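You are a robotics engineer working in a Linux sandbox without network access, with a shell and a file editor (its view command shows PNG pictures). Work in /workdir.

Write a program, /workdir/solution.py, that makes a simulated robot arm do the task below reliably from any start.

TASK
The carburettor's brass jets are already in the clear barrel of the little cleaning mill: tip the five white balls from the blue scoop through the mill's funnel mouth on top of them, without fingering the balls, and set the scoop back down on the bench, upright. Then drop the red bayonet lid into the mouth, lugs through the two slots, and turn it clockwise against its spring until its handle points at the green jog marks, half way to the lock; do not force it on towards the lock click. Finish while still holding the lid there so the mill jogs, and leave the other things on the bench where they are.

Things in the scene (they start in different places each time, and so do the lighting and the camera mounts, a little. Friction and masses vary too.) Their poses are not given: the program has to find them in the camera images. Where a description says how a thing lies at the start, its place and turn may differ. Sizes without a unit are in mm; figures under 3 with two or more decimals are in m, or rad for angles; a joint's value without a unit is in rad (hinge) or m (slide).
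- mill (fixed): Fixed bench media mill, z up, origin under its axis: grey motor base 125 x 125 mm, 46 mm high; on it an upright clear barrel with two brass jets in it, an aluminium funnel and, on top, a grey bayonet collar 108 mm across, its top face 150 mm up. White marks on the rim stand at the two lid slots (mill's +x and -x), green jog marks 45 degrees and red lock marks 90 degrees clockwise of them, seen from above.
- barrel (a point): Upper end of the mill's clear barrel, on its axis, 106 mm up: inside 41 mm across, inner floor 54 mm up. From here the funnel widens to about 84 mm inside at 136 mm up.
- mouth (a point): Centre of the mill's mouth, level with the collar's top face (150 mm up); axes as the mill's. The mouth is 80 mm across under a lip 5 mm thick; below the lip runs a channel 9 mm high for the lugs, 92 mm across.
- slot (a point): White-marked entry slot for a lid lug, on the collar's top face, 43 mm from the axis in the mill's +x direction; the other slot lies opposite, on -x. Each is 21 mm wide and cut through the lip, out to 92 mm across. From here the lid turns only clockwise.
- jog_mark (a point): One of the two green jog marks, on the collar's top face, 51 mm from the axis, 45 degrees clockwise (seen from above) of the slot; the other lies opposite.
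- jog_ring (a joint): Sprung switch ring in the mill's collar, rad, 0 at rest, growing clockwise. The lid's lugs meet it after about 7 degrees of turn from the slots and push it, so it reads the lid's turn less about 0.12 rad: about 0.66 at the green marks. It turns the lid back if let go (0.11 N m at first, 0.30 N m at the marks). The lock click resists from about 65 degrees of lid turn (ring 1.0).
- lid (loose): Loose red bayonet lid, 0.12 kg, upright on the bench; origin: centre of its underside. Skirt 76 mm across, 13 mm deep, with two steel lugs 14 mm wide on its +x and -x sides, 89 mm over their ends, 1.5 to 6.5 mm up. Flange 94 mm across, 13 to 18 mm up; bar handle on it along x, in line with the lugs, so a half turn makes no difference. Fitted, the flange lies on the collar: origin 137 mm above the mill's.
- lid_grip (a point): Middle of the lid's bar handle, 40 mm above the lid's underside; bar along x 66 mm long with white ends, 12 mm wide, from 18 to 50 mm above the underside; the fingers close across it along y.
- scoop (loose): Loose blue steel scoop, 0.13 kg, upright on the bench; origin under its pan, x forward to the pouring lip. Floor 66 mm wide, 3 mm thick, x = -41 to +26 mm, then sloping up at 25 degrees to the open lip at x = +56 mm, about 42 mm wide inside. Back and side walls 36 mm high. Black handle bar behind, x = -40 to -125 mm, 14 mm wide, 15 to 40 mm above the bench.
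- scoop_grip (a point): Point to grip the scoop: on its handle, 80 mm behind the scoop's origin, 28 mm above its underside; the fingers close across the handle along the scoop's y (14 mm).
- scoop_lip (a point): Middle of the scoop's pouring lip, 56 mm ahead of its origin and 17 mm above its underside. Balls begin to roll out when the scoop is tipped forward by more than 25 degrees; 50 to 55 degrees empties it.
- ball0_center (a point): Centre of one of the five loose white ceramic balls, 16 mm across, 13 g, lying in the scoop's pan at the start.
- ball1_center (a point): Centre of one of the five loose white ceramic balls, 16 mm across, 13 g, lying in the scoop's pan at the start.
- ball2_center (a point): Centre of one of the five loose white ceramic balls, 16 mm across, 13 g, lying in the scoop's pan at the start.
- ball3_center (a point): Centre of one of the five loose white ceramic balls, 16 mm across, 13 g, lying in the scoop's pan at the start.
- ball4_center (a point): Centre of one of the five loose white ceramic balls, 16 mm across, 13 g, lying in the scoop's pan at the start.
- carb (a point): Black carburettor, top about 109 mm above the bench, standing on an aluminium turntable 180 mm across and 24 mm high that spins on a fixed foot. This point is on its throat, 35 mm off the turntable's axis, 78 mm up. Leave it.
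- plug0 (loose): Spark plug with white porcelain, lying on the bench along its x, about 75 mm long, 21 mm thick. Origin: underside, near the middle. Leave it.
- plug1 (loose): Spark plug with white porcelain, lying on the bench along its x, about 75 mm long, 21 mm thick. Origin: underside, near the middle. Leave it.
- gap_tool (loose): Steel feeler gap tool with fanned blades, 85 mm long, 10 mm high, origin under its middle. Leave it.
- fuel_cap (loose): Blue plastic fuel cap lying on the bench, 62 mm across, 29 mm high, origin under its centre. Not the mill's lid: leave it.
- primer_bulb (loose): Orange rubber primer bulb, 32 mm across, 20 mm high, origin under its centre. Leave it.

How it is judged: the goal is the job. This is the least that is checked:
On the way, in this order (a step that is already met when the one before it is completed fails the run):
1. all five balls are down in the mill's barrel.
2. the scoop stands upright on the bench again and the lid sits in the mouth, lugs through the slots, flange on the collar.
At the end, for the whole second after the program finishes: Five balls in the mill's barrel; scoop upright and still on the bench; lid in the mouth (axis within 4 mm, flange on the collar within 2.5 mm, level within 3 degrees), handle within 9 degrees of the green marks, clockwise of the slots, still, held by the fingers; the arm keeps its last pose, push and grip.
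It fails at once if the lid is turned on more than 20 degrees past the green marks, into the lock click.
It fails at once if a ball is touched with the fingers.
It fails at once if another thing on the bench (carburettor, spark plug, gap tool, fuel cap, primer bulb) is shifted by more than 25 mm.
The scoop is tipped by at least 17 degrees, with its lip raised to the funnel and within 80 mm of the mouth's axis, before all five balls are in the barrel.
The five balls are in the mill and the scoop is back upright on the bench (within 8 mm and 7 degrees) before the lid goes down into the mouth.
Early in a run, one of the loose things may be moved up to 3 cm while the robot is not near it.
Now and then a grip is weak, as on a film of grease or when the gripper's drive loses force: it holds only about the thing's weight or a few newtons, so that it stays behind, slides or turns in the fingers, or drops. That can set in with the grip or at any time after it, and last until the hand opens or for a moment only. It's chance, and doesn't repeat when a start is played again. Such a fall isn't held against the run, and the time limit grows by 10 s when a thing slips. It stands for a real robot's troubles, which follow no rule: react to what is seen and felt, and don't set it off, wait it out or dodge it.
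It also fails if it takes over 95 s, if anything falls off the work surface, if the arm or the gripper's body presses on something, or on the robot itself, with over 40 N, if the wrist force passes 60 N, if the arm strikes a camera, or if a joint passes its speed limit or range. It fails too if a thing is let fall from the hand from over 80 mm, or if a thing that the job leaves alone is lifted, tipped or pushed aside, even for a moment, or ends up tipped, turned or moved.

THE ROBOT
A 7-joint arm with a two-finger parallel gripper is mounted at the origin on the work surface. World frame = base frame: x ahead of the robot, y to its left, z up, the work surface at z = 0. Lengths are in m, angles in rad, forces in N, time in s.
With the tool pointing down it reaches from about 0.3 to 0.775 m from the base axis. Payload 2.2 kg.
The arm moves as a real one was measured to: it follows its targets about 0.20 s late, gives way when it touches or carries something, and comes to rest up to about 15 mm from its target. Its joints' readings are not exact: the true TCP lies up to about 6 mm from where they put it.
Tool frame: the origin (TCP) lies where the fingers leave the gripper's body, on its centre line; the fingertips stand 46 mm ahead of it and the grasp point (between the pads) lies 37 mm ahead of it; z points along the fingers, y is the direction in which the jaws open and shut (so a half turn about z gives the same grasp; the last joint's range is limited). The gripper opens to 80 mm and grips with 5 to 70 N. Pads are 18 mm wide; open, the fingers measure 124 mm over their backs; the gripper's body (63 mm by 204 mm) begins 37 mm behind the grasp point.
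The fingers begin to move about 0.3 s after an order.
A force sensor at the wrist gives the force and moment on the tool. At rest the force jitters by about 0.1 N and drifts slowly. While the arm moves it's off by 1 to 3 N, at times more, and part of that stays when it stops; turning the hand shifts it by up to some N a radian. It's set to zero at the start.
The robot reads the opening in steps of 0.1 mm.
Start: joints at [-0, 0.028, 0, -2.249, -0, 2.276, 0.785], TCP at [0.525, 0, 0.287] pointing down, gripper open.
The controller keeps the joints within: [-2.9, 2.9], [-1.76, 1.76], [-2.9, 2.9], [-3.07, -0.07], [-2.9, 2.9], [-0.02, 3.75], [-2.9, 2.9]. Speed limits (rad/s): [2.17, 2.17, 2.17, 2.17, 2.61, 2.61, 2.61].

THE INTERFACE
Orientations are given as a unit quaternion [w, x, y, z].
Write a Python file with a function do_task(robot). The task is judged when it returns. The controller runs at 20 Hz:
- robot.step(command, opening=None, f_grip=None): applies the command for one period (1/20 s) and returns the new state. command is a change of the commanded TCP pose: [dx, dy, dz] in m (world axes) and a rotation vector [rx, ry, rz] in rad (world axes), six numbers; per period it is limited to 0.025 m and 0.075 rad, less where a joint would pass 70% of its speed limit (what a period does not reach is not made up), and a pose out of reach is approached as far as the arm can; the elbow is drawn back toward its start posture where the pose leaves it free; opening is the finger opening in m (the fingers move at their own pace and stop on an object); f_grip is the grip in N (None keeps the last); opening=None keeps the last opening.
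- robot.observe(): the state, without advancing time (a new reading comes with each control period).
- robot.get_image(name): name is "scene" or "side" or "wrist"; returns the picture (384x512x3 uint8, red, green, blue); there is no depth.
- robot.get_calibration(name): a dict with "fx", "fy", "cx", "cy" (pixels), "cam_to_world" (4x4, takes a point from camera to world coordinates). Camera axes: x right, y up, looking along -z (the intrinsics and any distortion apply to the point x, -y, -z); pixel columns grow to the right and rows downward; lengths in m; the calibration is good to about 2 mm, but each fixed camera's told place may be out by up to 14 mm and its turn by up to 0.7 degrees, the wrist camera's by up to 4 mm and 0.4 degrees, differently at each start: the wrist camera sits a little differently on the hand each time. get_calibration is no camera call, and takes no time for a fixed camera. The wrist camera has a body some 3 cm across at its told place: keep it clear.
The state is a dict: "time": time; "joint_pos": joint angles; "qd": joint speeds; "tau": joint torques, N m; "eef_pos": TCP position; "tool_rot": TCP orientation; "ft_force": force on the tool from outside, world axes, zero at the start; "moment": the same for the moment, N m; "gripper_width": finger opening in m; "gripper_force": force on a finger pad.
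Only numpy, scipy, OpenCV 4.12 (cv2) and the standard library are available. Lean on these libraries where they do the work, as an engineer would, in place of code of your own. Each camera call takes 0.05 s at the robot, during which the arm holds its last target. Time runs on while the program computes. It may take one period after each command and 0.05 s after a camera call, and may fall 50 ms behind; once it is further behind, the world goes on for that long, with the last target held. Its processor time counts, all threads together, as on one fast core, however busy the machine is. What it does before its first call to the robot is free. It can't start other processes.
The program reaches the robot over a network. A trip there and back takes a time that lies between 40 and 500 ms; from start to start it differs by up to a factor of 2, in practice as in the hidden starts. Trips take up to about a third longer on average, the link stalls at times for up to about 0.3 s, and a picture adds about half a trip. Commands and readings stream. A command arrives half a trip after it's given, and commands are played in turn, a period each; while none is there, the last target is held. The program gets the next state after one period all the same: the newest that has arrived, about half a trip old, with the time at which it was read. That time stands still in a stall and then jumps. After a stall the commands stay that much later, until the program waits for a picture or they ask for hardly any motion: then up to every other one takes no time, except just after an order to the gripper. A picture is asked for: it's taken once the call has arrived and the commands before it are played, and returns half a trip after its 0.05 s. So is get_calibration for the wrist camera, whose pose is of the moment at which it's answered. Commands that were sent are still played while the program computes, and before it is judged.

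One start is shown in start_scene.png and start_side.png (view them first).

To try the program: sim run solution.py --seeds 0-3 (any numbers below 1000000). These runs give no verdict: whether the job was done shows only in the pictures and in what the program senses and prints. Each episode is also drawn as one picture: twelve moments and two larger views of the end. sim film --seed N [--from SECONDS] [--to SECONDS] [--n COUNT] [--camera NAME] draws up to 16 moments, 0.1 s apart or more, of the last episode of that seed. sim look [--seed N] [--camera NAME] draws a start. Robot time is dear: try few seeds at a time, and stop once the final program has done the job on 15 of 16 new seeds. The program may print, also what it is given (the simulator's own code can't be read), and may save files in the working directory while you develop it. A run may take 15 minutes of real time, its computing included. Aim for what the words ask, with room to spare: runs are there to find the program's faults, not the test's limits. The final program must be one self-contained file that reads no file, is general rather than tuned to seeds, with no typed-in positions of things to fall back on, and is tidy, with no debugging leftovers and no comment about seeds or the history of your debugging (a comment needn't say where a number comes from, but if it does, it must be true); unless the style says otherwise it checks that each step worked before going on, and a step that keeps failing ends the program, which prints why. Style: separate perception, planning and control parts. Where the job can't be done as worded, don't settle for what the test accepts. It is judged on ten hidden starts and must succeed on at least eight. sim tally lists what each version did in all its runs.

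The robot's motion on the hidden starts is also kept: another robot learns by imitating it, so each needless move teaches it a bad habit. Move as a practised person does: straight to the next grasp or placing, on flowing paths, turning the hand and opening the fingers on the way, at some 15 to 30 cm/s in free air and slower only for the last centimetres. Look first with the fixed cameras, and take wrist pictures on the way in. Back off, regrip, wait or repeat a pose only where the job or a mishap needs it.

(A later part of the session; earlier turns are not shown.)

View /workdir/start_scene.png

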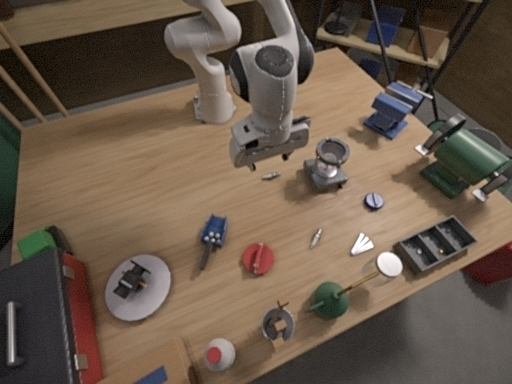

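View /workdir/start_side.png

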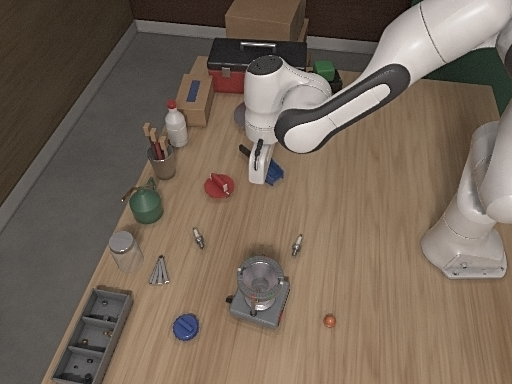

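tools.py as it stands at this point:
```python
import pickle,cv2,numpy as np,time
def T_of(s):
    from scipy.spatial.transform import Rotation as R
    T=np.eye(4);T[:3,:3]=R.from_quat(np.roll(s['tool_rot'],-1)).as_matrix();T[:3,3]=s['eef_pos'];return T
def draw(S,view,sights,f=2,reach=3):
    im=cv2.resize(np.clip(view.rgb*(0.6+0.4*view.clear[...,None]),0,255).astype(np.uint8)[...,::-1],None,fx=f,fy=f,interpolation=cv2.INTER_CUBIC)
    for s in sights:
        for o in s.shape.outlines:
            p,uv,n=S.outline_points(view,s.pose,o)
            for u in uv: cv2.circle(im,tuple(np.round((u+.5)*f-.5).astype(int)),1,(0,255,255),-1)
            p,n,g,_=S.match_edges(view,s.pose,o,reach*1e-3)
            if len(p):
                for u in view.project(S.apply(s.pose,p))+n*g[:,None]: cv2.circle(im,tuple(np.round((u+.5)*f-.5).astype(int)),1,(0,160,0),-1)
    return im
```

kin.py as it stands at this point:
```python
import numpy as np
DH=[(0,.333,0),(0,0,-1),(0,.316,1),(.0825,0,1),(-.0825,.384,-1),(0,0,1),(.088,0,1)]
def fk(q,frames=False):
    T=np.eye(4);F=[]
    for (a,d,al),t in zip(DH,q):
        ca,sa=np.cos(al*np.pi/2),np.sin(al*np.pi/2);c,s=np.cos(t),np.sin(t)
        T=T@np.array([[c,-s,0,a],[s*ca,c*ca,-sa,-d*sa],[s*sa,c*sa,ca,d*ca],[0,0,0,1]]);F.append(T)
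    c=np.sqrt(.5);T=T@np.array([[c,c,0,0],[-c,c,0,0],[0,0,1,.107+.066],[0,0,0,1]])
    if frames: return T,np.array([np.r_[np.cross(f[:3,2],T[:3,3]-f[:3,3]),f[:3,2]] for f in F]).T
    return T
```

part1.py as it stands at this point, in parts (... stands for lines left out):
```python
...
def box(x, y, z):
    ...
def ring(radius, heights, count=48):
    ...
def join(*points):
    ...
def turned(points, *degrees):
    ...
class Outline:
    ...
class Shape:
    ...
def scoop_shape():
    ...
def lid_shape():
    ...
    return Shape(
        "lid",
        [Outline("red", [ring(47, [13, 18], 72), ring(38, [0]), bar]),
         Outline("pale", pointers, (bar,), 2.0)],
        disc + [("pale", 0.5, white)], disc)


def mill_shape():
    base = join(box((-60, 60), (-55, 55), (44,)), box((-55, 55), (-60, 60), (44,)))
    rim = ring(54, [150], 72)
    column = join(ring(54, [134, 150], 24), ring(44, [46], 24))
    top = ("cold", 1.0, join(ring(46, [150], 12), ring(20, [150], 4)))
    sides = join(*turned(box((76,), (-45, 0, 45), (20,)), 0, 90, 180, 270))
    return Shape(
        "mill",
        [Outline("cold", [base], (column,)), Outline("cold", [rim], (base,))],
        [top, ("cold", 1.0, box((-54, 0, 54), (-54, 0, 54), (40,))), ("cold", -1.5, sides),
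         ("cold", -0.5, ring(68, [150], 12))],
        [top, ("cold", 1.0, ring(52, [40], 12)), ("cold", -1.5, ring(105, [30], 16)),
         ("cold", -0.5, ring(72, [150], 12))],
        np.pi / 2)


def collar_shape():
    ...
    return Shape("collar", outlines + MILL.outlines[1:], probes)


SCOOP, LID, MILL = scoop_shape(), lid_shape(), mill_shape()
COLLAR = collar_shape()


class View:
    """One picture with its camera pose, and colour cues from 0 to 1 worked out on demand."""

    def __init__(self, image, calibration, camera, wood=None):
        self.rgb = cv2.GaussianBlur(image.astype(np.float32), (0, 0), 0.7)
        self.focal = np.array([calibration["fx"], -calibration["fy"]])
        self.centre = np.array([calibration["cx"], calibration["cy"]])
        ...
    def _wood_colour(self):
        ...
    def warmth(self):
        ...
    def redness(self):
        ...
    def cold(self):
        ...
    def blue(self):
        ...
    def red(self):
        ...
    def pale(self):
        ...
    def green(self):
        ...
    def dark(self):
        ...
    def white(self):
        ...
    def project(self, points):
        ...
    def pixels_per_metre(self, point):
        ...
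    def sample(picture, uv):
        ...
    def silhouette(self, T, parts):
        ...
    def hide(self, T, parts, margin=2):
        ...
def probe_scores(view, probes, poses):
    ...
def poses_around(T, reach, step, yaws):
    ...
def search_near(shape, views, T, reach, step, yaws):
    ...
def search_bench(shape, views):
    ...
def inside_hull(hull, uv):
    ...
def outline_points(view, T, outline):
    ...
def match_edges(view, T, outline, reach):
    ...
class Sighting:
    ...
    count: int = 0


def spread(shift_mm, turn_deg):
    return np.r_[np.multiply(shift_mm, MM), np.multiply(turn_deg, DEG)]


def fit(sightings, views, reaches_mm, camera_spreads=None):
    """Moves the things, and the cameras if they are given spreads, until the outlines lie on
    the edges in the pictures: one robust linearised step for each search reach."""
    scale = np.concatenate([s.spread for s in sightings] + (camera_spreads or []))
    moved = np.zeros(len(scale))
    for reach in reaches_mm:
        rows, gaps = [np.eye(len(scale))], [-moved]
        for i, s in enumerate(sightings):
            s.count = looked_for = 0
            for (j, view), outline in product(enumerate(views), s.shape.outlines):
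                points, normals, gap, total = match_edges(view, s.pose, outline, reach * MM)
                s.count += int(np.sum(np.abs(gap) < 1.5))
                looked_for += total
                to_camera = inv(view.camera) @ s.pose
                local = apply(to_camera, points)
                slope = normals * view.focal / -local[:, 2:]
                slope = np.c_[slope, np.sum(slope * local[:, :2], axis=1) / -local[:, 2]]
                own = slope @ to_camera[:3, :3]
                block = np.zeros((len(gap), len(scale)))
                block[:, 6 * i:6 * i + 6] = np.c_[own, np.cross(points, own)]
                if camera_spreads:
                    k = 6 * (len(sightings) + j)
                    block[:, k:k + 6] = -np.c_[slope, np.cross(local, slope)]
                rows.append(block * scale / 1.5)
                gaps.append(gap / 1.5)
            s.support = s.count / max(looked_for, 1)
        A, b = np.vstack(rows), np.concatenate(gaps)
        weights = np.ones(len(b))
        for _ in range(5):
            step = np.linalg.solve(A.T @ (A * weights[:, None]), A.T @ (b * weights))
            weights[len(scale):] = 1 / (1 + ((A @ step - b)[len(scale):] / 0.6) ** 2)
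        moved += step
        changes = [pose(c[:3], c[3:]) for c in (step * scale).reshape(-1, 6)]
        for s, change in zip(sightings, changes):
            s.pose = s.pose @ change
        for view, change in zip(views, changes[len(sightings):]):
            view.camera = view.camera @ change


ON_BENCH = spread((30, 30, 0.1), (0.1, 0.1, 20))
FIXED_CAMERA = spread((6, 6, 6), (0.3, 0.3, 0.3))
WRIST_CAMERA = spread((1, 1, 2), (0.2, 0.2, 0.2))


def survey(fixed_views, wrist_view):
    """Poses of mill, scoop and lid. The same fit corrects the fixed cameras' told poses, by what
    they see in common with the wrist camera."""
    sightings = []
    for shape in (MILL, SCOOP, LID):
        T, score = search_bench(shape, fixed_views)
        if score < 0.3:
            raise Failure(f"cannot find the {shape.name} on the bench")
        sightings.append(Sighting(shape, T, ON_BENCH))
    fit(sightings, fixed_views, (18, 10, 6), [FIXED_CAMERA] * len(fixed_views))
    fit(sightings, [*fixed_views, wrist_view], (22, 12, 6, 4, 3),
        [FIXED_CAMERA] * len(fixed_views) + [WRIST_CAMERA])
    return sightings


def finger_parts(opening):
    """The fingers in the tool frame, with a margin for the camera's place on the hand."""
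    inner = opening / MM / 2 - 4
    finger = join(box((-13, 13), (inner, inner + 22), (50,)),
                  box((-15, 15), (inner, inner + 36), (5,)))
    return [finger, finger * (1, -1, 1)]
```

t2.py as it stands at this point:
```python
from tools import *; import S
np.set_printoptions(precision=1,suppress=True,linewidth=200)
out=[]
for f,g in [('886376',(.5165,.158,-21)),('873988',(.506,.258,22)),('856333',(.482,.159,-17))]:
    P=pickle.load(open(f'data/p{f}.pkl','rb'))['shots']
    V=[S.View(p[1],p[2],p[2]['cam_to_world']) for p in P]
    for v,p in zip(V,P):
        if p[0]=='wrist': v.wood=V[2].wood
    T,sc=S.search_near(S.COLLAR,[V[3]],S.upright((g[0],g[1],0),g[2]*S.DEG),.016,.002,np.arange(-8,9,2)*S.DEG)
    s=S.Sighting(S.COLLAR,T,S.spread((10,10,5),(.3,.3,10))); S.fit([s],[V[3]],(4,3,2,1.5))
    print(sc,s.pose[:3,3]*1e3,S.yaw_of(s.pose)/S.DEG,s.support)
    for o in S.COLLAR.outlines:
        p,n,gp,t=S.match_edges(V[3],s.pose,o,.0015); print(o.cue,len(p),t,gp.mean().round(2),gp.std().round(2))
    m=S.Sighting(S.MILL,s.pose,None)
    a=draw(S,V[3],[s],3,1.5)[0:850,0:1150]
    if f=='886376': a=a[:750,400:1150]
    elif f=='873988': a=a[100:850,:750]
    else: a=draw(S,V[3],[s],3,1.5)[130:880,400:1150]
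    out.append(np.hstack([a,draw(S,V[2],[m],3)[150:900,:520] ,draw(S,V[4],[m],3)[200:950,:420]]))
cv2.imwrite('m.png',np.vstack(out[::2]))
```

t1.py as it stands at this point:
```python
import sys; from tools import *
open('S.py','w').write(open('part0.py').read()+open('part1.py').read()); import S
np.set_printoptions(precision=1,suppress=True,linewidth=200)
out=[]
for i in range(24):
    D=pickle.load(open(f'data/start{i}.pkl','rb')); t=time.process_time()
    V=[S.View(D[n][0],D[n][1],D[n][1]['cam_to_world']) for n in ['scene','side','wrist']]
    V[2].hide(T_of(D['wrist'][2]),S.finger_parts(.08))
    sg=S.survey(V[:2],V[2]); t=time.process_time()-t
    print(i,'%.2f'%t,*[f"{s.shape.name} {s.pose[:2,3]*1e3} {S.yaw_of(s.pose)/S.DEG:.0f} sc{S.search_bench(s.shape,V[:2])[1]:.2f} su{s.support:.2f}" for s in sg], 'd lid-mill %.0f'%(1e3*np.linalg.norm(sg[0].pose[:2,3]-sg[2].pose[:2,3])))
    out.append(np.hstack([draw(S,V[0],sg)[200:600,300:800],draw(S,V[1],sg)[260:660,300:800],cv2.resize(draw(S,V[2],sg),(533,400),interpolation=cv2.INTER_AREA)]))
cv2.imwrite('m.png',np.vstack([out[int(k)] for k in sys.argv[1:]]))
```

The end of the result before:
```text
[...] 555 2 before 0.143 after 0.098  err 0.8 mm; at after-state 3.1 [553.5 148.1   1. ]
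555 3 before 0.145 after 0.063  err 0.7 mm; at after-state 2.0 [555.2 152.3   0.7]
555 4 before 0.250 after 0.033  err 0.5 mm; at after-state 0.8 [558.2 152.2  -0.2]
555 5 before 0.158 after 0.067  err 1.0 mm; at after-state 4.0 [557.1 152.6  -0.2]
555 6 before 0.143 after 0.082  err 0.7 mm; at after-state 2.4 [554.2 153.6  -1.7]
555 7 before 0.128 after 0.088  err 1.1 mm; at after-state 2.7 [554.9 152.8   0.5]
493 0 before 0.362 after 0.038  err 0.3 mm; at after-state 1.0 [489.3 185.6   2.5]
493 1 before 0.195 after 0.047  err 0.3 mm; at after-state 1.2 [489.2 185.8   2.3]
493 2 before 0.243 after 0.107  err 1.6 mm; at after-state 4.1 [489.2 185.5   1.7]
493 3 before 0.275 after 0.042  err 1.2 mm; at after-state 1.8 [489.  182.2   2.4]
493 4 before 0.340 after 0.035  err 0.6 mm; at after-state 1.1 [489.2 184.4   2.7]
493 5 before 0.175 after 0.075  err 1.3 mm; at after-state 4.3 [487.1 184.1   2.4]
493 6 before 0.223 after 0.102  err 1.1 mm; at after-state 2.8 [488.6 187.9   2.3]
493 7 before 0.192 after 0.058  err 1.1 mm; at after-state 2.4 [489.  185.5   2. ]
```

```bash
cd /workdir; python3 - <<'E'
s=open('part1.py').read()
s=s.replace('''def fit(sightings, views, reaches_mm, camera_spreads=None):
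    """Moves the things, and the cameras if they are given spreads, until the outlines lie on
    the edges in the pictures: one robust linearised step for each search reach."""''','''def fit(sightings, views, reaches_mm, camera_spreads=None):
    """Moves the things, and the cameras if they are given spreads, until the outlines lie on
    the edges in the pictures: one robust linearised step for each search reach. A reach is one
    number or a table by thing and view, in which 0 leaves that pair out."""''')
s=s.replace('''        rows, gaps = [np.eye(len(scale))], [-moved]
''','''        reach = np.broadcast_to(reach, (len(sightings), len(views))) * MM
        rows, gaps = [np.eye(len(scale))], [-moved]
''')
s=s.replace('''                points, normals, gap, total = match_edges(view, s.pose, outline, reach * MM)
''','''                if not reach[i, j]:
                    continue
                points, normals, gap, total = match_edges(view, s.pose, outline, reach[i, j])
''')
a=s.index("def survey"); b=s.index("def finger_parts")
s=s[:a]+'''def survey(scene, side, wrist):
    """Poses of mill, scoop and lid. The same fit corrects the fixed cameras' told poses, by what
    they see in common with the wrist camera."""
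    sightings = []
    for shape in (MILL, SCOOP, LID):
        T, score = search_bench(shape, [scene, side])
        if score < 0.3:
            raise Failure(f"cannot find the {shape.name} on the bench")
        sightings.append(Sighting(shape, T, ON_BENCH))
    # The wrist camera joins late for the mill, whose base it could mistake for the base's foot.
    loose_first = [[(8, 8, 0), (8, 8, reach), (8, 8, reach)] for reach in (22, 12, 6)]
    fit(sightings, [scene, side, wrist], [(18, 18, 0), (10, 10, 0), *loose_first, 5, 4, 3],
        [FIXED_CAMERA, FIXED_CAMERA, WRIST_CAMERA])
    mill, scoop, lid = (s.pose for s in sightings)
    # The square base leaves a quarter turn open, which the marks settle.
    options = np.array([mill, mill @ upright((0, 0, 0), np.pi / 2)])
    marks = sum(probe_scores(view, COLLAR.probes, options) for view in (scene, side))
    return options[marks.argmax()], scoop, lid


'''+s[b:]
open('part1.py','w').write(s)
E
cat > t5.py <<'E'
import sys; from tools import *; from kin import fk
open('S.py','w').write(open('part0.py').read()+open('part1.py').read()); import S
np.set_printoptions(precision=2,suppress=True,linewidth=200)
dq=np.array([float(sys.argv[1]),.2,.05,0,1.27,-.43,1.03])*S.DEG
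truth={4:(555.6,192),10:(555.3,151.7),20:(489,185.2)}
for f,k,g in [('886376',0,(.5215,.158,-21)),('873988',1,(.506,.258,22)),('856333',2,(.482,.159,-17))]:
    P=pickle.load(open(f'data/p{f}.pkl','rb'))['shots'];p=P[3]
    v=S.View(p[1],p[2],fk(p[3]['joint_pos']+dq*[0,1,1,1,1,1,1])@np.linalg.inv(T_of(p[3]))@p[2]['cam_to_world'])
    T,sc=S.search_near(S.COLLAR,[v],S.upright((g[0],g[1],0),g[2]*S.DEG),.016,.002,np.arange(-8,9,2)*S.DEG)
    s=S.Sighting(S.COLLAR,T,S.spread((10,10,5),(.3,.3,10))); S.fit([s],[v],(4,3,2,1.5)); truth[k]=s.pose[:2,3]*1e3
CC=[];out=[]
for i in range(24):
    D=pickle.load(open(f'data/start{i}.pkl','rb'))
    V=[S.View(D[n][0],D[n][1],D[n][1]['cam_to_world']) for n in ['scene','side','wrist']]
    H=fk(D['wrist'][2]['joint_pos']+dq); V[2].camera=H@np.linalg.inv(T_of(D['wrist'][2]))@V[2].camera
    V[2].hide(H,S.finger_parts(.08))
    C=[v.camera.copy() for v in V]
    m,sc,l=S.survey(*V); sg=[S.Sighting(a,b,None) for a,b in zip((S.MILL,S.SCOOP,S.LID),(m,sc,l))]
    d=np.array([S.difference(v.camera,c)*[1e3,1e3,1e3,57.3,57.3,57.3] for v,c in zip(V,C)]); CC.append(d)
    o=np.array([m,m@S.upright((0,0,0),np.pi/2)])
    print(i,m[:2,3]*1e3,round(S.yaw_of(m)/S.DEG,1),[S.probe_scores(v,S.COLLAR.probes,o) for v in V[:2]],(S.upright((0,0,0),-dq[0])@m)[:2,3]*1e3-truth[i] if i in truth else '')
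    out.append(np.hstack([draw(S,V[0],sg)[200:600,300:800],draw(S,V[1],sg)[300:700,300:800],cv2.resize(draw(S,V[2],sg),(533,400),interpolation=cv2.INTER_AREA)]))
print(np.mean(CC,0),np.std(CC,0))
if len(sys.argv)>2: cv2.imwrite('m.png',np.vstack([out[int(k)] for k in sys.argv[2:]]))
E
python3 t5.py 0; python3 t5.py 0.3 1 14 15 20
```

View /workdir/m.png

```text
0 [523.25 157.09] -22.8 [array([0.08, 0.  ]), array([0.53, 0.  ])] [ 0.65 -0.76]
1 [512.03 251.77] 20.4 [array([0.14, 0.  ]), array([0.73, 0.  ])] [ 1.49 -4.82]
2 [487.33 162.28] -18.6 [array([0.06, 0.  ]), array([0.65, 0.  ])] [3.09 0.42]
3 [471.37 152.86] 4.1 [array([ 0.17, -0.01]), array([0.62, 0.02])] 
4 [556.5 192.6] -19.0 [array([0.06, 0.  ]), array([0.48, 0.  ])] [0.9 0.6]
5 [546.17 225.55] -9.7 [array([0.12, 0.  ]), array([0.86, 0.  ])] 
6 [515.62 167.48] -7.6 [array([0.03, 0.  ]), array([0.58, 0.  ])] 
7 [522.5  245.98] -12.1 [array([ 0.12, -0.05]), array([0.8, 0. ])] 
8 [493.37 258.59] 12.8 [array([ 0.02, -0.05]), array([0.39, 0.  ])] 
9 [548.41 156.82] 13.2 [array([0.08, 0.  ]), array([0.65, 0.  ])] 
10 [555.28 150.36] -16.0 [array([0.15, 0.  ]), array([0.43, 0.  ])] [-0.02 -1.34]
11 [471.87 184.18] -21.5 [array([0.22, 0.  ]), array([0.42, 0.  ])] 
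12 [486.79 250.22] -14.4 [array([0.32, 0.  ]), array([0.85, 0.  ])] 
13 [548.73 235.42] -10.8 [array([0.26, 0.  ]), array([0.86, 0.02])] 
14 [543.16 168.31] 17.2 [array([0.25, 0.  ]), array([0.84, 0.  ])] 
15 [531.35 233.31] -20.0 [array([0.44, 0.  ]), array([0.91, 0.  ])] 
16 [519.05 176.63] -7.5 [array([0.36, 0.  ]), array([0.81, 0.  ])] 
17 [548.09 138.76] -5.9 [array([0.17, 0.  ]), array([0.89, 0.  ])] 
18 [502.86 216.81] -18.4 [array([0.21, 0.  ]), array([ 0.82, -0.01])] 
19 [504.08 247.35] -21.6 [array([0.1, 0. ]), array([0.59, 0.  ])] 
20 [490.69 184.4 ] 0.8 [array([ 0.05, -0.  ]), array([0.72, 0.03])] [ 1.69 -0.8 ]
21 [540.72 201.23] -17.8 [array([0.14, 0.  ]), array([0.76, 0.  ])] 
22 [498.19 142.27] 6.5 [array([ 0.16, -0.02]), array([0.57, 0.  ])] 
23 [528.63 206.61] -19.2 [array([0.08, 0.  ]), array([0.57, 0.  ])] 
[[ 0.34 -0.56 -0.65 -0.05 -0.   -0.03]
 [ 0.53 -4.39 -0.75 -0.07  0.01 -0.04]
 [-0.18  0.16 -0.63 -0.01 -0.03  0.02]] [[4.22 3.23 3.4  0.13 0.15 0.11]
 [3.85 3.8  2.29 0.19 0.19 0.17]
 [0.4  0.18 1.25 0.08 0.05 0.08]]
0 [524.64 164.61] 66.7 [array([0.  , 0.13]), array([ 0.  , -0.17])] [2.9  4.02]
1 [511.31 253.94] 20.4 [array([0.13, 0.  ]), array([0.72, 0.  ])] [ 2.1  -5.34]
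2 [486.68 164.52] -18.4 [array([0.08, 0.  ]), array([0.67, 0.  ])] [3.29 0.11]
3 [471.05 155.06] 5.2 [array([ 0.17, -0.01]), array([0.6 , 0.01])] 
4 [556.4  196.92] -19.0 [array([0.06, 0.  ]), array([0.42, 0.  ])] [1.82 2.01]
5 [544.99 228.65] -8.8 [array([0.17, 0.  ]), array([0.91, 0.  ])] 
6 [515.63 169.44] -8.2 [array([0.02, 0.  ]), array([0.57, 0.  ])] 
7 [522.37 249.27] -13.3 [array([ 0.16, -0.04]), array([0.74, 0.  ])] 
8 [493.21 258.69] 12.2 [array([-0.  , -0.08]), array([0.42, 0.  ])] 
9 [547.84 159.42] 13.5 [array([0.16, 0.  ]), array([0.67, 0.  ])] 
10 [555.27 152.63] -16.8 [array([0.06, 0.  ]), array([0.45, 0.  ])] [ 0.76 -1.98]
11 [471.25 186.29] -21.2 [array([0.24, 0.  ]), array([0.45, 0.  ])] 
12 [486.8  252.18] -14.5 [array([0.3, 0. ]), array([0.86, 0.  ])] 
13 [548.49 236.56] -9.6 [array([0.23, 0.  ]), array([0.83, 0.03])] 
14 [542.35 170.95] 17.4 [array([0.25, 0.  ]), array([0.77, 0.  ])] 
15 [530.66 235.75] -20.6 [array([0.47, 0.  ]), array([0.91, 0.  ])] 
16 [518.87 179.82] -8.2 [array([0.35, 0.  ]), array([0.83, 0.  ])] 
17 [547.87 142.08] -5.5 [array([0.18, 0.  ]), array([0.85, 0.  ])] 
18 [502.24 219.08] -18.2 [array([0.22, 0.  ]), array([ 0.8 , -0.01])] 
19 [503.79 249.78] -20.7 [array([0.1, 0. ]), array([0.65, 0.  ])] 
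20 [491.59 187.02] 0.6 [array([0.05, 0.  ]), array([0.67, 0.03])] [ 3.57 -0.76]
21 [540.12 203.86] -18.2 [array([0.1, 0. ]), array([0.79, 0.  ])] 
22 [497.71 144.88] 6.7 [array([ 0.17, -0.02]), array([0.59, 0.  ])] 
23 [528.06 209.  ] -19.0 [array([0.07, 0.  ]), array([0.55, 0.  ])] 
[[ 0.54  1.12 -0.52  0.02 -0.02 -0.  ]
 [ 0.07 -3.08 -1.07 -0.03  0.02  0.02]
 [-0.16  0.07 -0.58 -0.03 -0.04 -0.03]] [[4.36 3.21 2.91 0.13 0.15 0.11]
 [3.84 3.62 2.31 0.2  0.19 0.18]
 [0.38 0.18 1.19 0.08 0.06 0.08]]
```

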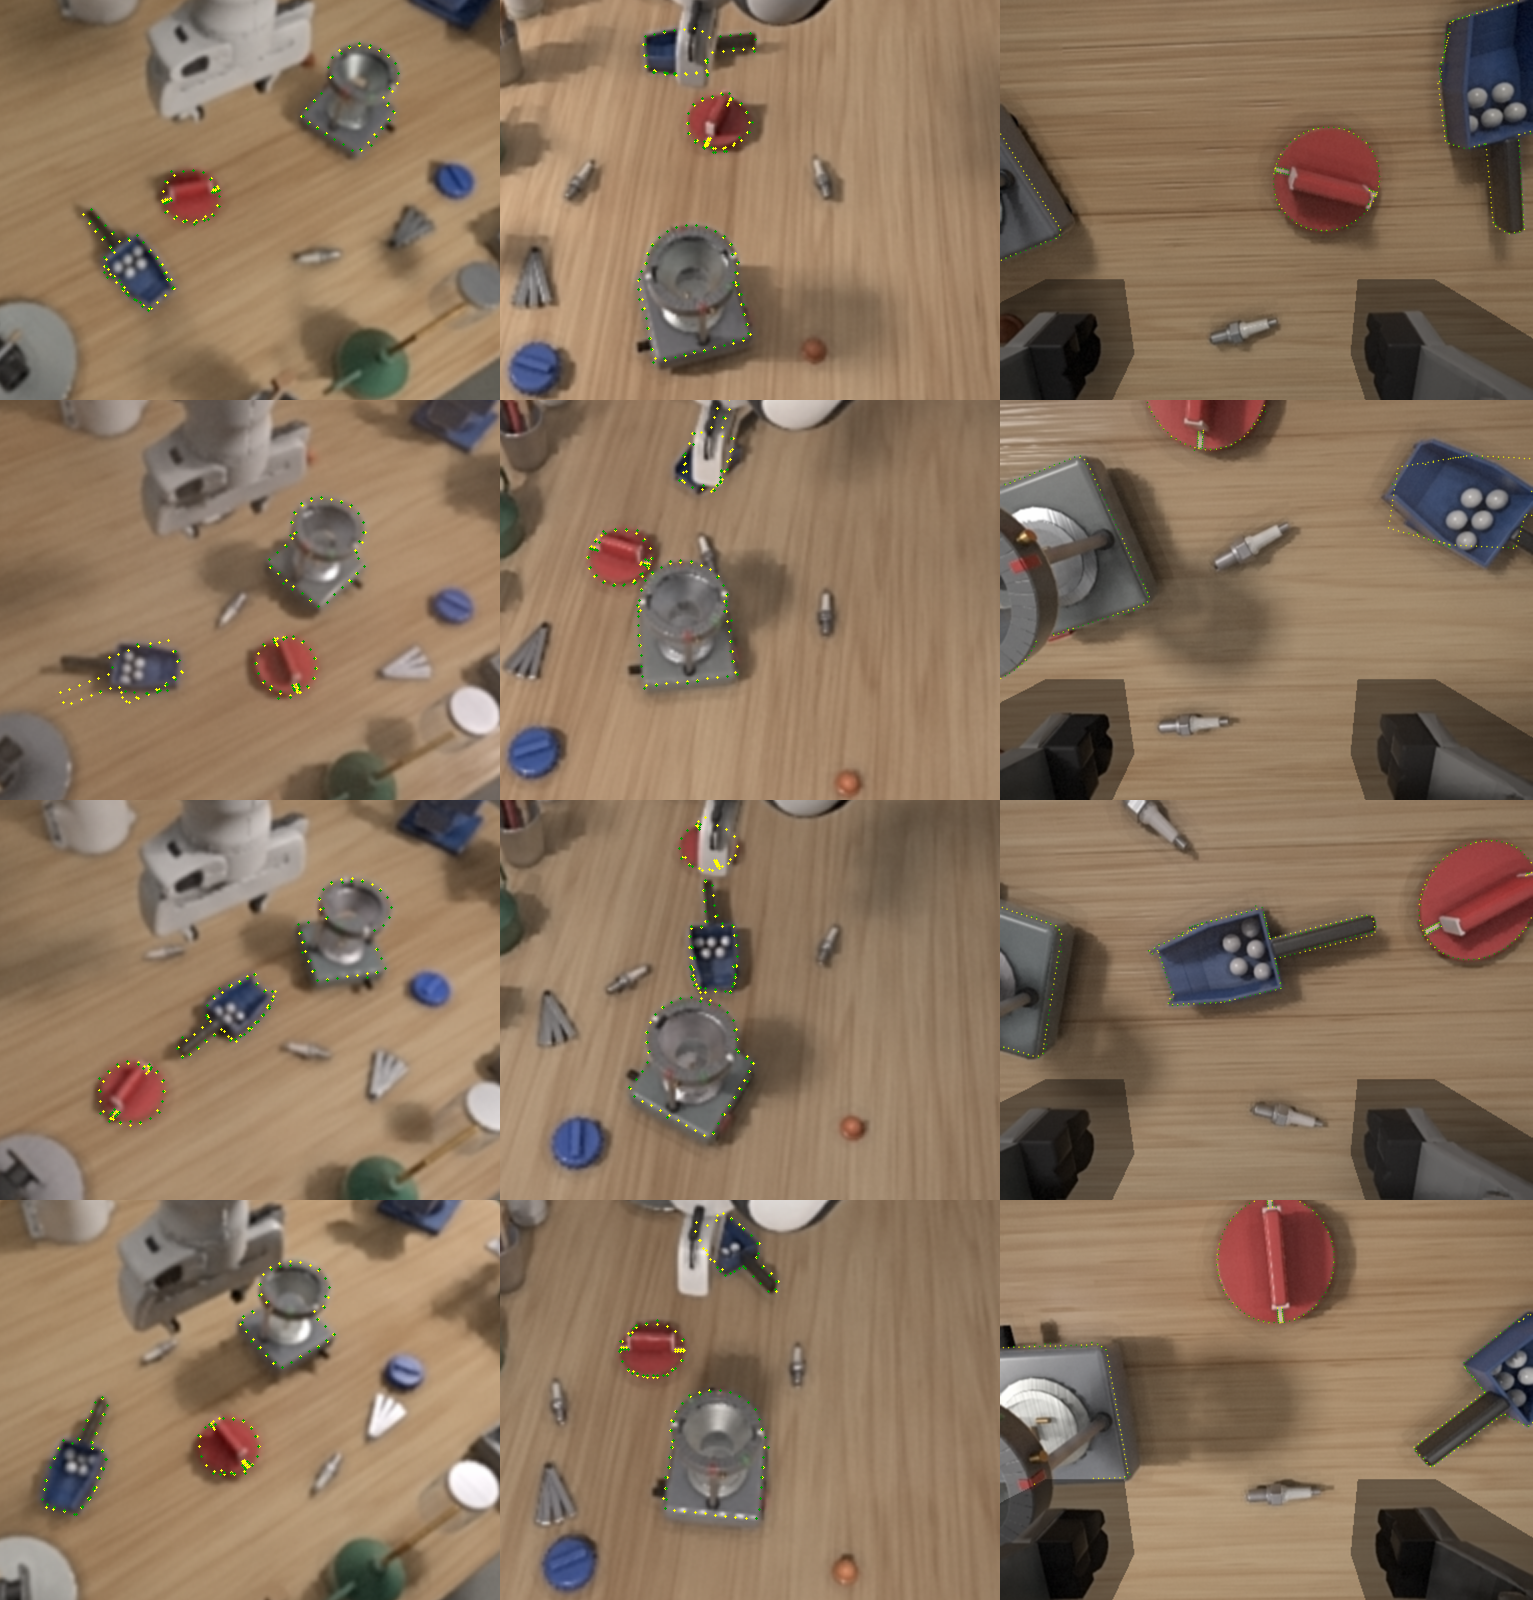

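```bash
cd /workdir; cat >> part0.py <<'E'
# Modified Denavit-Hartenberg rows of the arm: a, d, alpha in quarter turns.
LINKS = ((0, 0.333, 0), (0, 0, -1), (0, 0.316, 1), (0.0825, 0, 1), (-0.0825, 0.384, -1),
         (0, 0, 1), (0.088, 0, 1))
LINK_FRAMES = [pose((a, 0, 0), (quarters * np.pi / 2, 0, 0)) @ pose((0, 0, d))
               for a, d, quarters in LINKS]
FLANGE_TO_TCP = upright((0, 0, 0.173), -np.pi / 4)
# True joint angles less their readings, from a hand-eye calibration of this arm.
JOINT_OFFSETS = np.array([0.2, 0.2, 0.05, 0.0, 1.27, -0.43, 1.1]) * DEG


def kinematics(readings):
    """True TCP pose, its Jacobian and the joints' positions for the given joint readings."""
    T, frames = np.eye(4), []
    for link, angle in zip(LINK_FRAMES, readings + JOINT_OFFSETS):
        T = T @ link @ upright((0, 0, 0), angle)
        frames.append(T)
    hand = T @ FLANGE_TO_TCP
    axes, origins = np.array(frames)[:, :3, 2], np.array(frames)[:, :3, 3]
    return hand, np.c_[np.cross(axes, hand[:3, 3] - origins), axes].T, origins


E
python3 - <<'E'
s=open('part1.py').read()
a=s.index("def mill_shape"); b=s.index("class View")
s=s[:a]+'''BASE_TOP = join(box((-60, 60), (-55, 55), (44,)), box((-55, 55), (-60, 60), (44,)))
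BASE_SIDES = box((-58, 58), (-58, 58), (0, 38))
COLUMN = join(ring(54, [134, 150], 24), ring(44, [46], 24))
RIM = Outline("cold", [ring(54, [150], 72)], (BASE_TOP, ring(52, [134, 146], 24)))


def mill_shape():
    """The far edges of the mill's top faces; its glossy sides take on the bench's colour."""
    top = ("cold", 1.0, join(ring(46, [150], 12), ring(20, [150], 4)))
    sides = join(*turned(box((76,), (-45, 0, 45), (20,)), 0, 90, 180, 270))
    return Shape(
        "mill",
        [Outline("cold", [BASE_TOP], (COLUMN, BASE_SIDES)), RIM],
        [top, ("cold", 1.0, box((-54, 0, 54), (-54, 0, 54), (40,))), ("cold", -1.5, sides),
         ("cold", -0.5, ring(68, [150], 12))],
        [top, ("cold", 1.0, ring(52, [40], 12)), ("cold", -1.5, ring(105, [30], 16)),
         ("cold", -0.5, ring(72, [150], 12))],
        np.pi / 2)


def collar_shape():
    """The mill's rim and its white, green and red marks."""
    mark = box((47.7, 54.3), (-3.3, 3.3), (150.5,))
    spot = box((49, 53), (-2, 2), (150.5,))
    beside = box((51,), (-8, 8), (150,))
    cues = {"white": 0, "green": -45, "red": -90}
    outlines = [Outline(cue, turned(mark, a, a + 180), spacing=2.0) for cue, a in cues.items()]
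    probes = [(cue, weight, join(*turned(points, a, a + 180)))
              for cue, a in cues.items() for weight, points in ((1.0, spot), (-1.0, beside))]
    return Shape("mill's collar", [*outlines, RIM], probes)


SCOOP, LID, MILL, COLLAR = scoop_shape(), lid_shape(), mill_shape(), collar_shape()
MILL_TOP_FACES = Shape("mill", [Outline("cold", [BASE_TOP], (COLUMN,)), RIM], [])


'''+s[b:]
a=s.index("def survey"); b=s.index("def finger_parts")
s=s[:a]+'''def survey(scene, side, wrist):
    """Poses of mill, scoop and lid. The same fit corrects the fixed cameras' told poses, by what
    they see in common with the wrist camera."""
    sightings = []
    for shape in (MILL, SCOOP, LID):
        T, score = search_bench(shape, [scene, side])
        if score < 0.3:
            raise Failure(f"cannot find the {shape.name} on the bench")
        sightings.append(Sighting(shape, T, ON_BENCH))
    views, cameras = [scene, side, wrist], [FIXED_CAMERA, FIXED_CAMERA, WRIST_CAMERA]
    fit(sightings, views, [(18, 18, 0), (10, 10, 0), (8, 8, 22), (8, 8, 12), 6, 5], cameras)
    sightings[0].shape = MILL_TOP_FACES
    fit(sightings, views, [(3, 3, 6), (3, 3, 4), 3], cameras)
    mill, scoop, lid = (s.pose for s in sightings)
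    # The square base leaves a quarter turn open, which the marks settle.
    options = [mill @ upright((0, 0, 0), turn) for turn in (0, np.pi / 2)]
    marks = [search_near(COLLAR, [scene, side], T, 6 * MM, 2 * MM, [0])[1] for T in options]
    return options[np.argmax(marks)], scoop, lid


def arm_parts(readings):
    """Rough convex hulls of the arm's links and the hand, in the world."""
    hand, _, joints = kinematics(readings)
    knuckle = join(ring(72, [0], 8), ring(50, [-55, 55], 8))
    chain = [joints[1], joints[3], joints[4], joints[6], apply(hand, -0.09 * UP)]
    links = [join(a + knuckle, b + knuckle * size)
             for a, b, size in zip(chain, chain[1:], (1, 1, 1, 0.7))]
    return [*links, apply(hand, box((-35, 35), (-105, 105), (-70, 0))),
            apply(hand, box((-12, 12), (-62, 62), (0, 48))),
            apply(hand, box((30, 85), (-20, 30), (-65, -30)))]


'''+s[b:]
s=s.replace('''    """Moves the things, and the cameras if they are given spreads, until the outlines lie on
    the edges in the pictures: one robust linearised step for each search reach. A reach is one
    number or a table by thing and view, in which 0 leaves that pair out."""''','''    """Moves the things, and the cameras if they are given spreads, until the outlines lie on
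    the edges in the pictures: one robust linearised step for each search reach. A reach is one
    number or one for each view, where 0 leaves the view out."""''')
s=s.replace("np.broadcast_to(reach, (len(sightings), len(views)))","np.broadcast_to(reach, len(views))").replace("reach[i, j]","reach[j]")
open('part1.py','w').write(s)
t=open('t5.py').read()
t=t.replace("    C=[v.camera","    [v.hide(np.eye(4),S.arm_parts(D['wrist'][2]['joint_pos']),3) for v in V[:2]]\n    C=[v.camera")
t=t.replace("[S.probe_scores(v,S.COLLAR.probes,o) for v in V[:2]]","sc[:2,3]*1e3,round(S.yaw_of(sc)/S.DEG),l[:2,3]*1e3,round(S.yaw_of(l)/S.DEG)")
open('t5.py','w').write(t)
E
python3 t5.py 0 | cut -c1-30 > a0; python3 t5.py 0.3 1 14 3 21 | paste a0 -
```

View /workdir/m.png

```text
0 [522.61 154.87] -23.6 [ 484.	0 [522.03 157.24] -23.3 [ 484.85 -218.48] -136 [658.44 -54.67] 60 [ 0.37 -3.39]
1 [512.45 250.  ] 20.5 [723.13	1 [511.49 252.4 ] 20.5 [722.27 337.71] 167 [511.2  -53.33] 75 [ 2.24 -6.96]
2 [486.11 158.61] -18.7 [ 444.	2 [485.6 161. ] -18.5 [ 445.74 -236.52] -50 [569.02 -32.22] 7 [ 2.32 -3.51]
3 [471.47 152.21] 3.7 [ 522.33	3 [470.87 154.18] 3.9 [ 523.28 -198.86] -113 [546.4   -4.98] 42 
4 [554.76 187.19] -18.7 [663.2	4 [553.9  189.82] -18.4 [659.37 373.  ] -32 [670.71   9.6 ] 14 [-0.71 -5.08]
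5 [546.34 225.55] -10.4 [483.6	5 [545.74 228.07] -10.2 [483.77 -45.4 ] 73 [664.81 -64.24] -77 
6 [516.62 163.91] -5.6 [ 436.5	6 [515.98 166.76] -5.3 [ 436.93 -164.78] 71 [679.42  20.34] 41 
7 [522.18 242.98] -12.9 [ 571.	7 [521.32 245.56] -13.0 [ 571.94 -108.08] 125 [661.86   4.27] 81 
8 [493.45 256.04] 13.6 [ 504.9	8 [493.03 257.51] 13.6 [ 505.58 -154.6 ] -19 [647.39   1.27] 71 
9 [549.37 154.45] 12.0 [ 419.8	9 [549.04 156.98] 11.9 [ 420.53 -289.5 ] -74 [679.8  -19.88] -38 
10 [556.09 149.3 ] -16.9 [ 507	10 [555.74 151.59] -16.6 [ 507.78 -128.04] 1 [ 648.   -126.95] 29 [ 1.23 -3.03]
11 [471.76 184.32] -21.4 [ 373	11 [471.4  186.56] -21.4 [ 374.23 -277.35] -164 [ 610.79 -127.43] 48 
12 [485.98 250.29] -14.7 [ 590	12 [485.78 252.26] -14.3 [590.92 -97.5 ] 76 [700.79 -83.86] -45 
13 [547.82 232.98] -9.6 [ 492.	13 [546.85 235.88] -9.9 [ 493.35 -217.76] 60 [592.52  76.66] -9 
14 [543.27 167.91] 16.8 [680.8	14 [542.43 170.7 ] 17.2 [682.04 326.98] 43 [667.65  42.75] -10 
15 [529.71 235.9 ] -23.2 [534.	15 [529.09 238.33] -23.2 [533.92  35.05] 102 [ 574.36 -177.25] 29 
16 [518.8  176.87] -7.1 [522.7	16 [518.09 179.47] -7.1 [522.97 -44.47] -35 [ 657.22 -115.41] 60 
17 [549.38 135.97] -5.8 [ 374.	17 [549.18 139.02] -5.6 [ 375.2  -287.77] -94 [ 577.36 -127.15] 58 
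18 [499.87 217.18] -18.8 [ 534	18 [500.27 219.39] -19.0 [ 534.78 -114.05] 162 [677.27 -14.45] -83 
19 [504.09 247.49] -21.4 [459.	19 [503.39 249.59] -22.0 [459.45  13.01] 115 [ 676.22 -148.1 ] 59 
20 [490.5  183.75] 1.6 [ 522.7	20 [490.82 183.71] 0.4 [ 523.76 -232.9 ] -47 [610.56  -9.09] 5 [ 2.77 -4.06]
21 [540.61 200.44] -17.4 [ 407	21 [539.96 202.73] -17.2 [ 408.27 -230.7 ] 25 [ 541.57 -108.99] -82 
22 [498.64 141.49] 6.6 [ 463.1	22 [498.18 144.02] 6.7 [ 463.64 -125.52] 61 [659.99   9.82] -33 
23 [528.12 205.29] -17.7 [ 392	23 [527.24 208.22] -18.1 [ 393.43 -214.66] -125 [668.83 -39.44] -93 
[[ 0.12 -0.67 -0.87 -0.05 -0.0	[[ 0.19  1.14 -0.94  0.03 -0.03  0.06]
 [ 0.23 -5.35 -0.71 -0.07  0.0	 [-0.48 -4.24 -1.1  -0.03  0.03  0.06]
 [-0.23  0.2  -0.89 -0.02 -0.0	 [-0.22  0.11 -0.92 -0.04 -0.05 -0.08]] [[4.86 3.43 4.31 0.13 0.16 0.13]
 [4.03 4.04 2.84 0.2  0.21 0.1	 [3.9  4.02 2.81 0.2  0.21 0.17]
 [0.51 0.19 1.77 0.13 0.07 0.1	 [0.51 0.19 1.73 0.12 0.07 0.1 ]]
```

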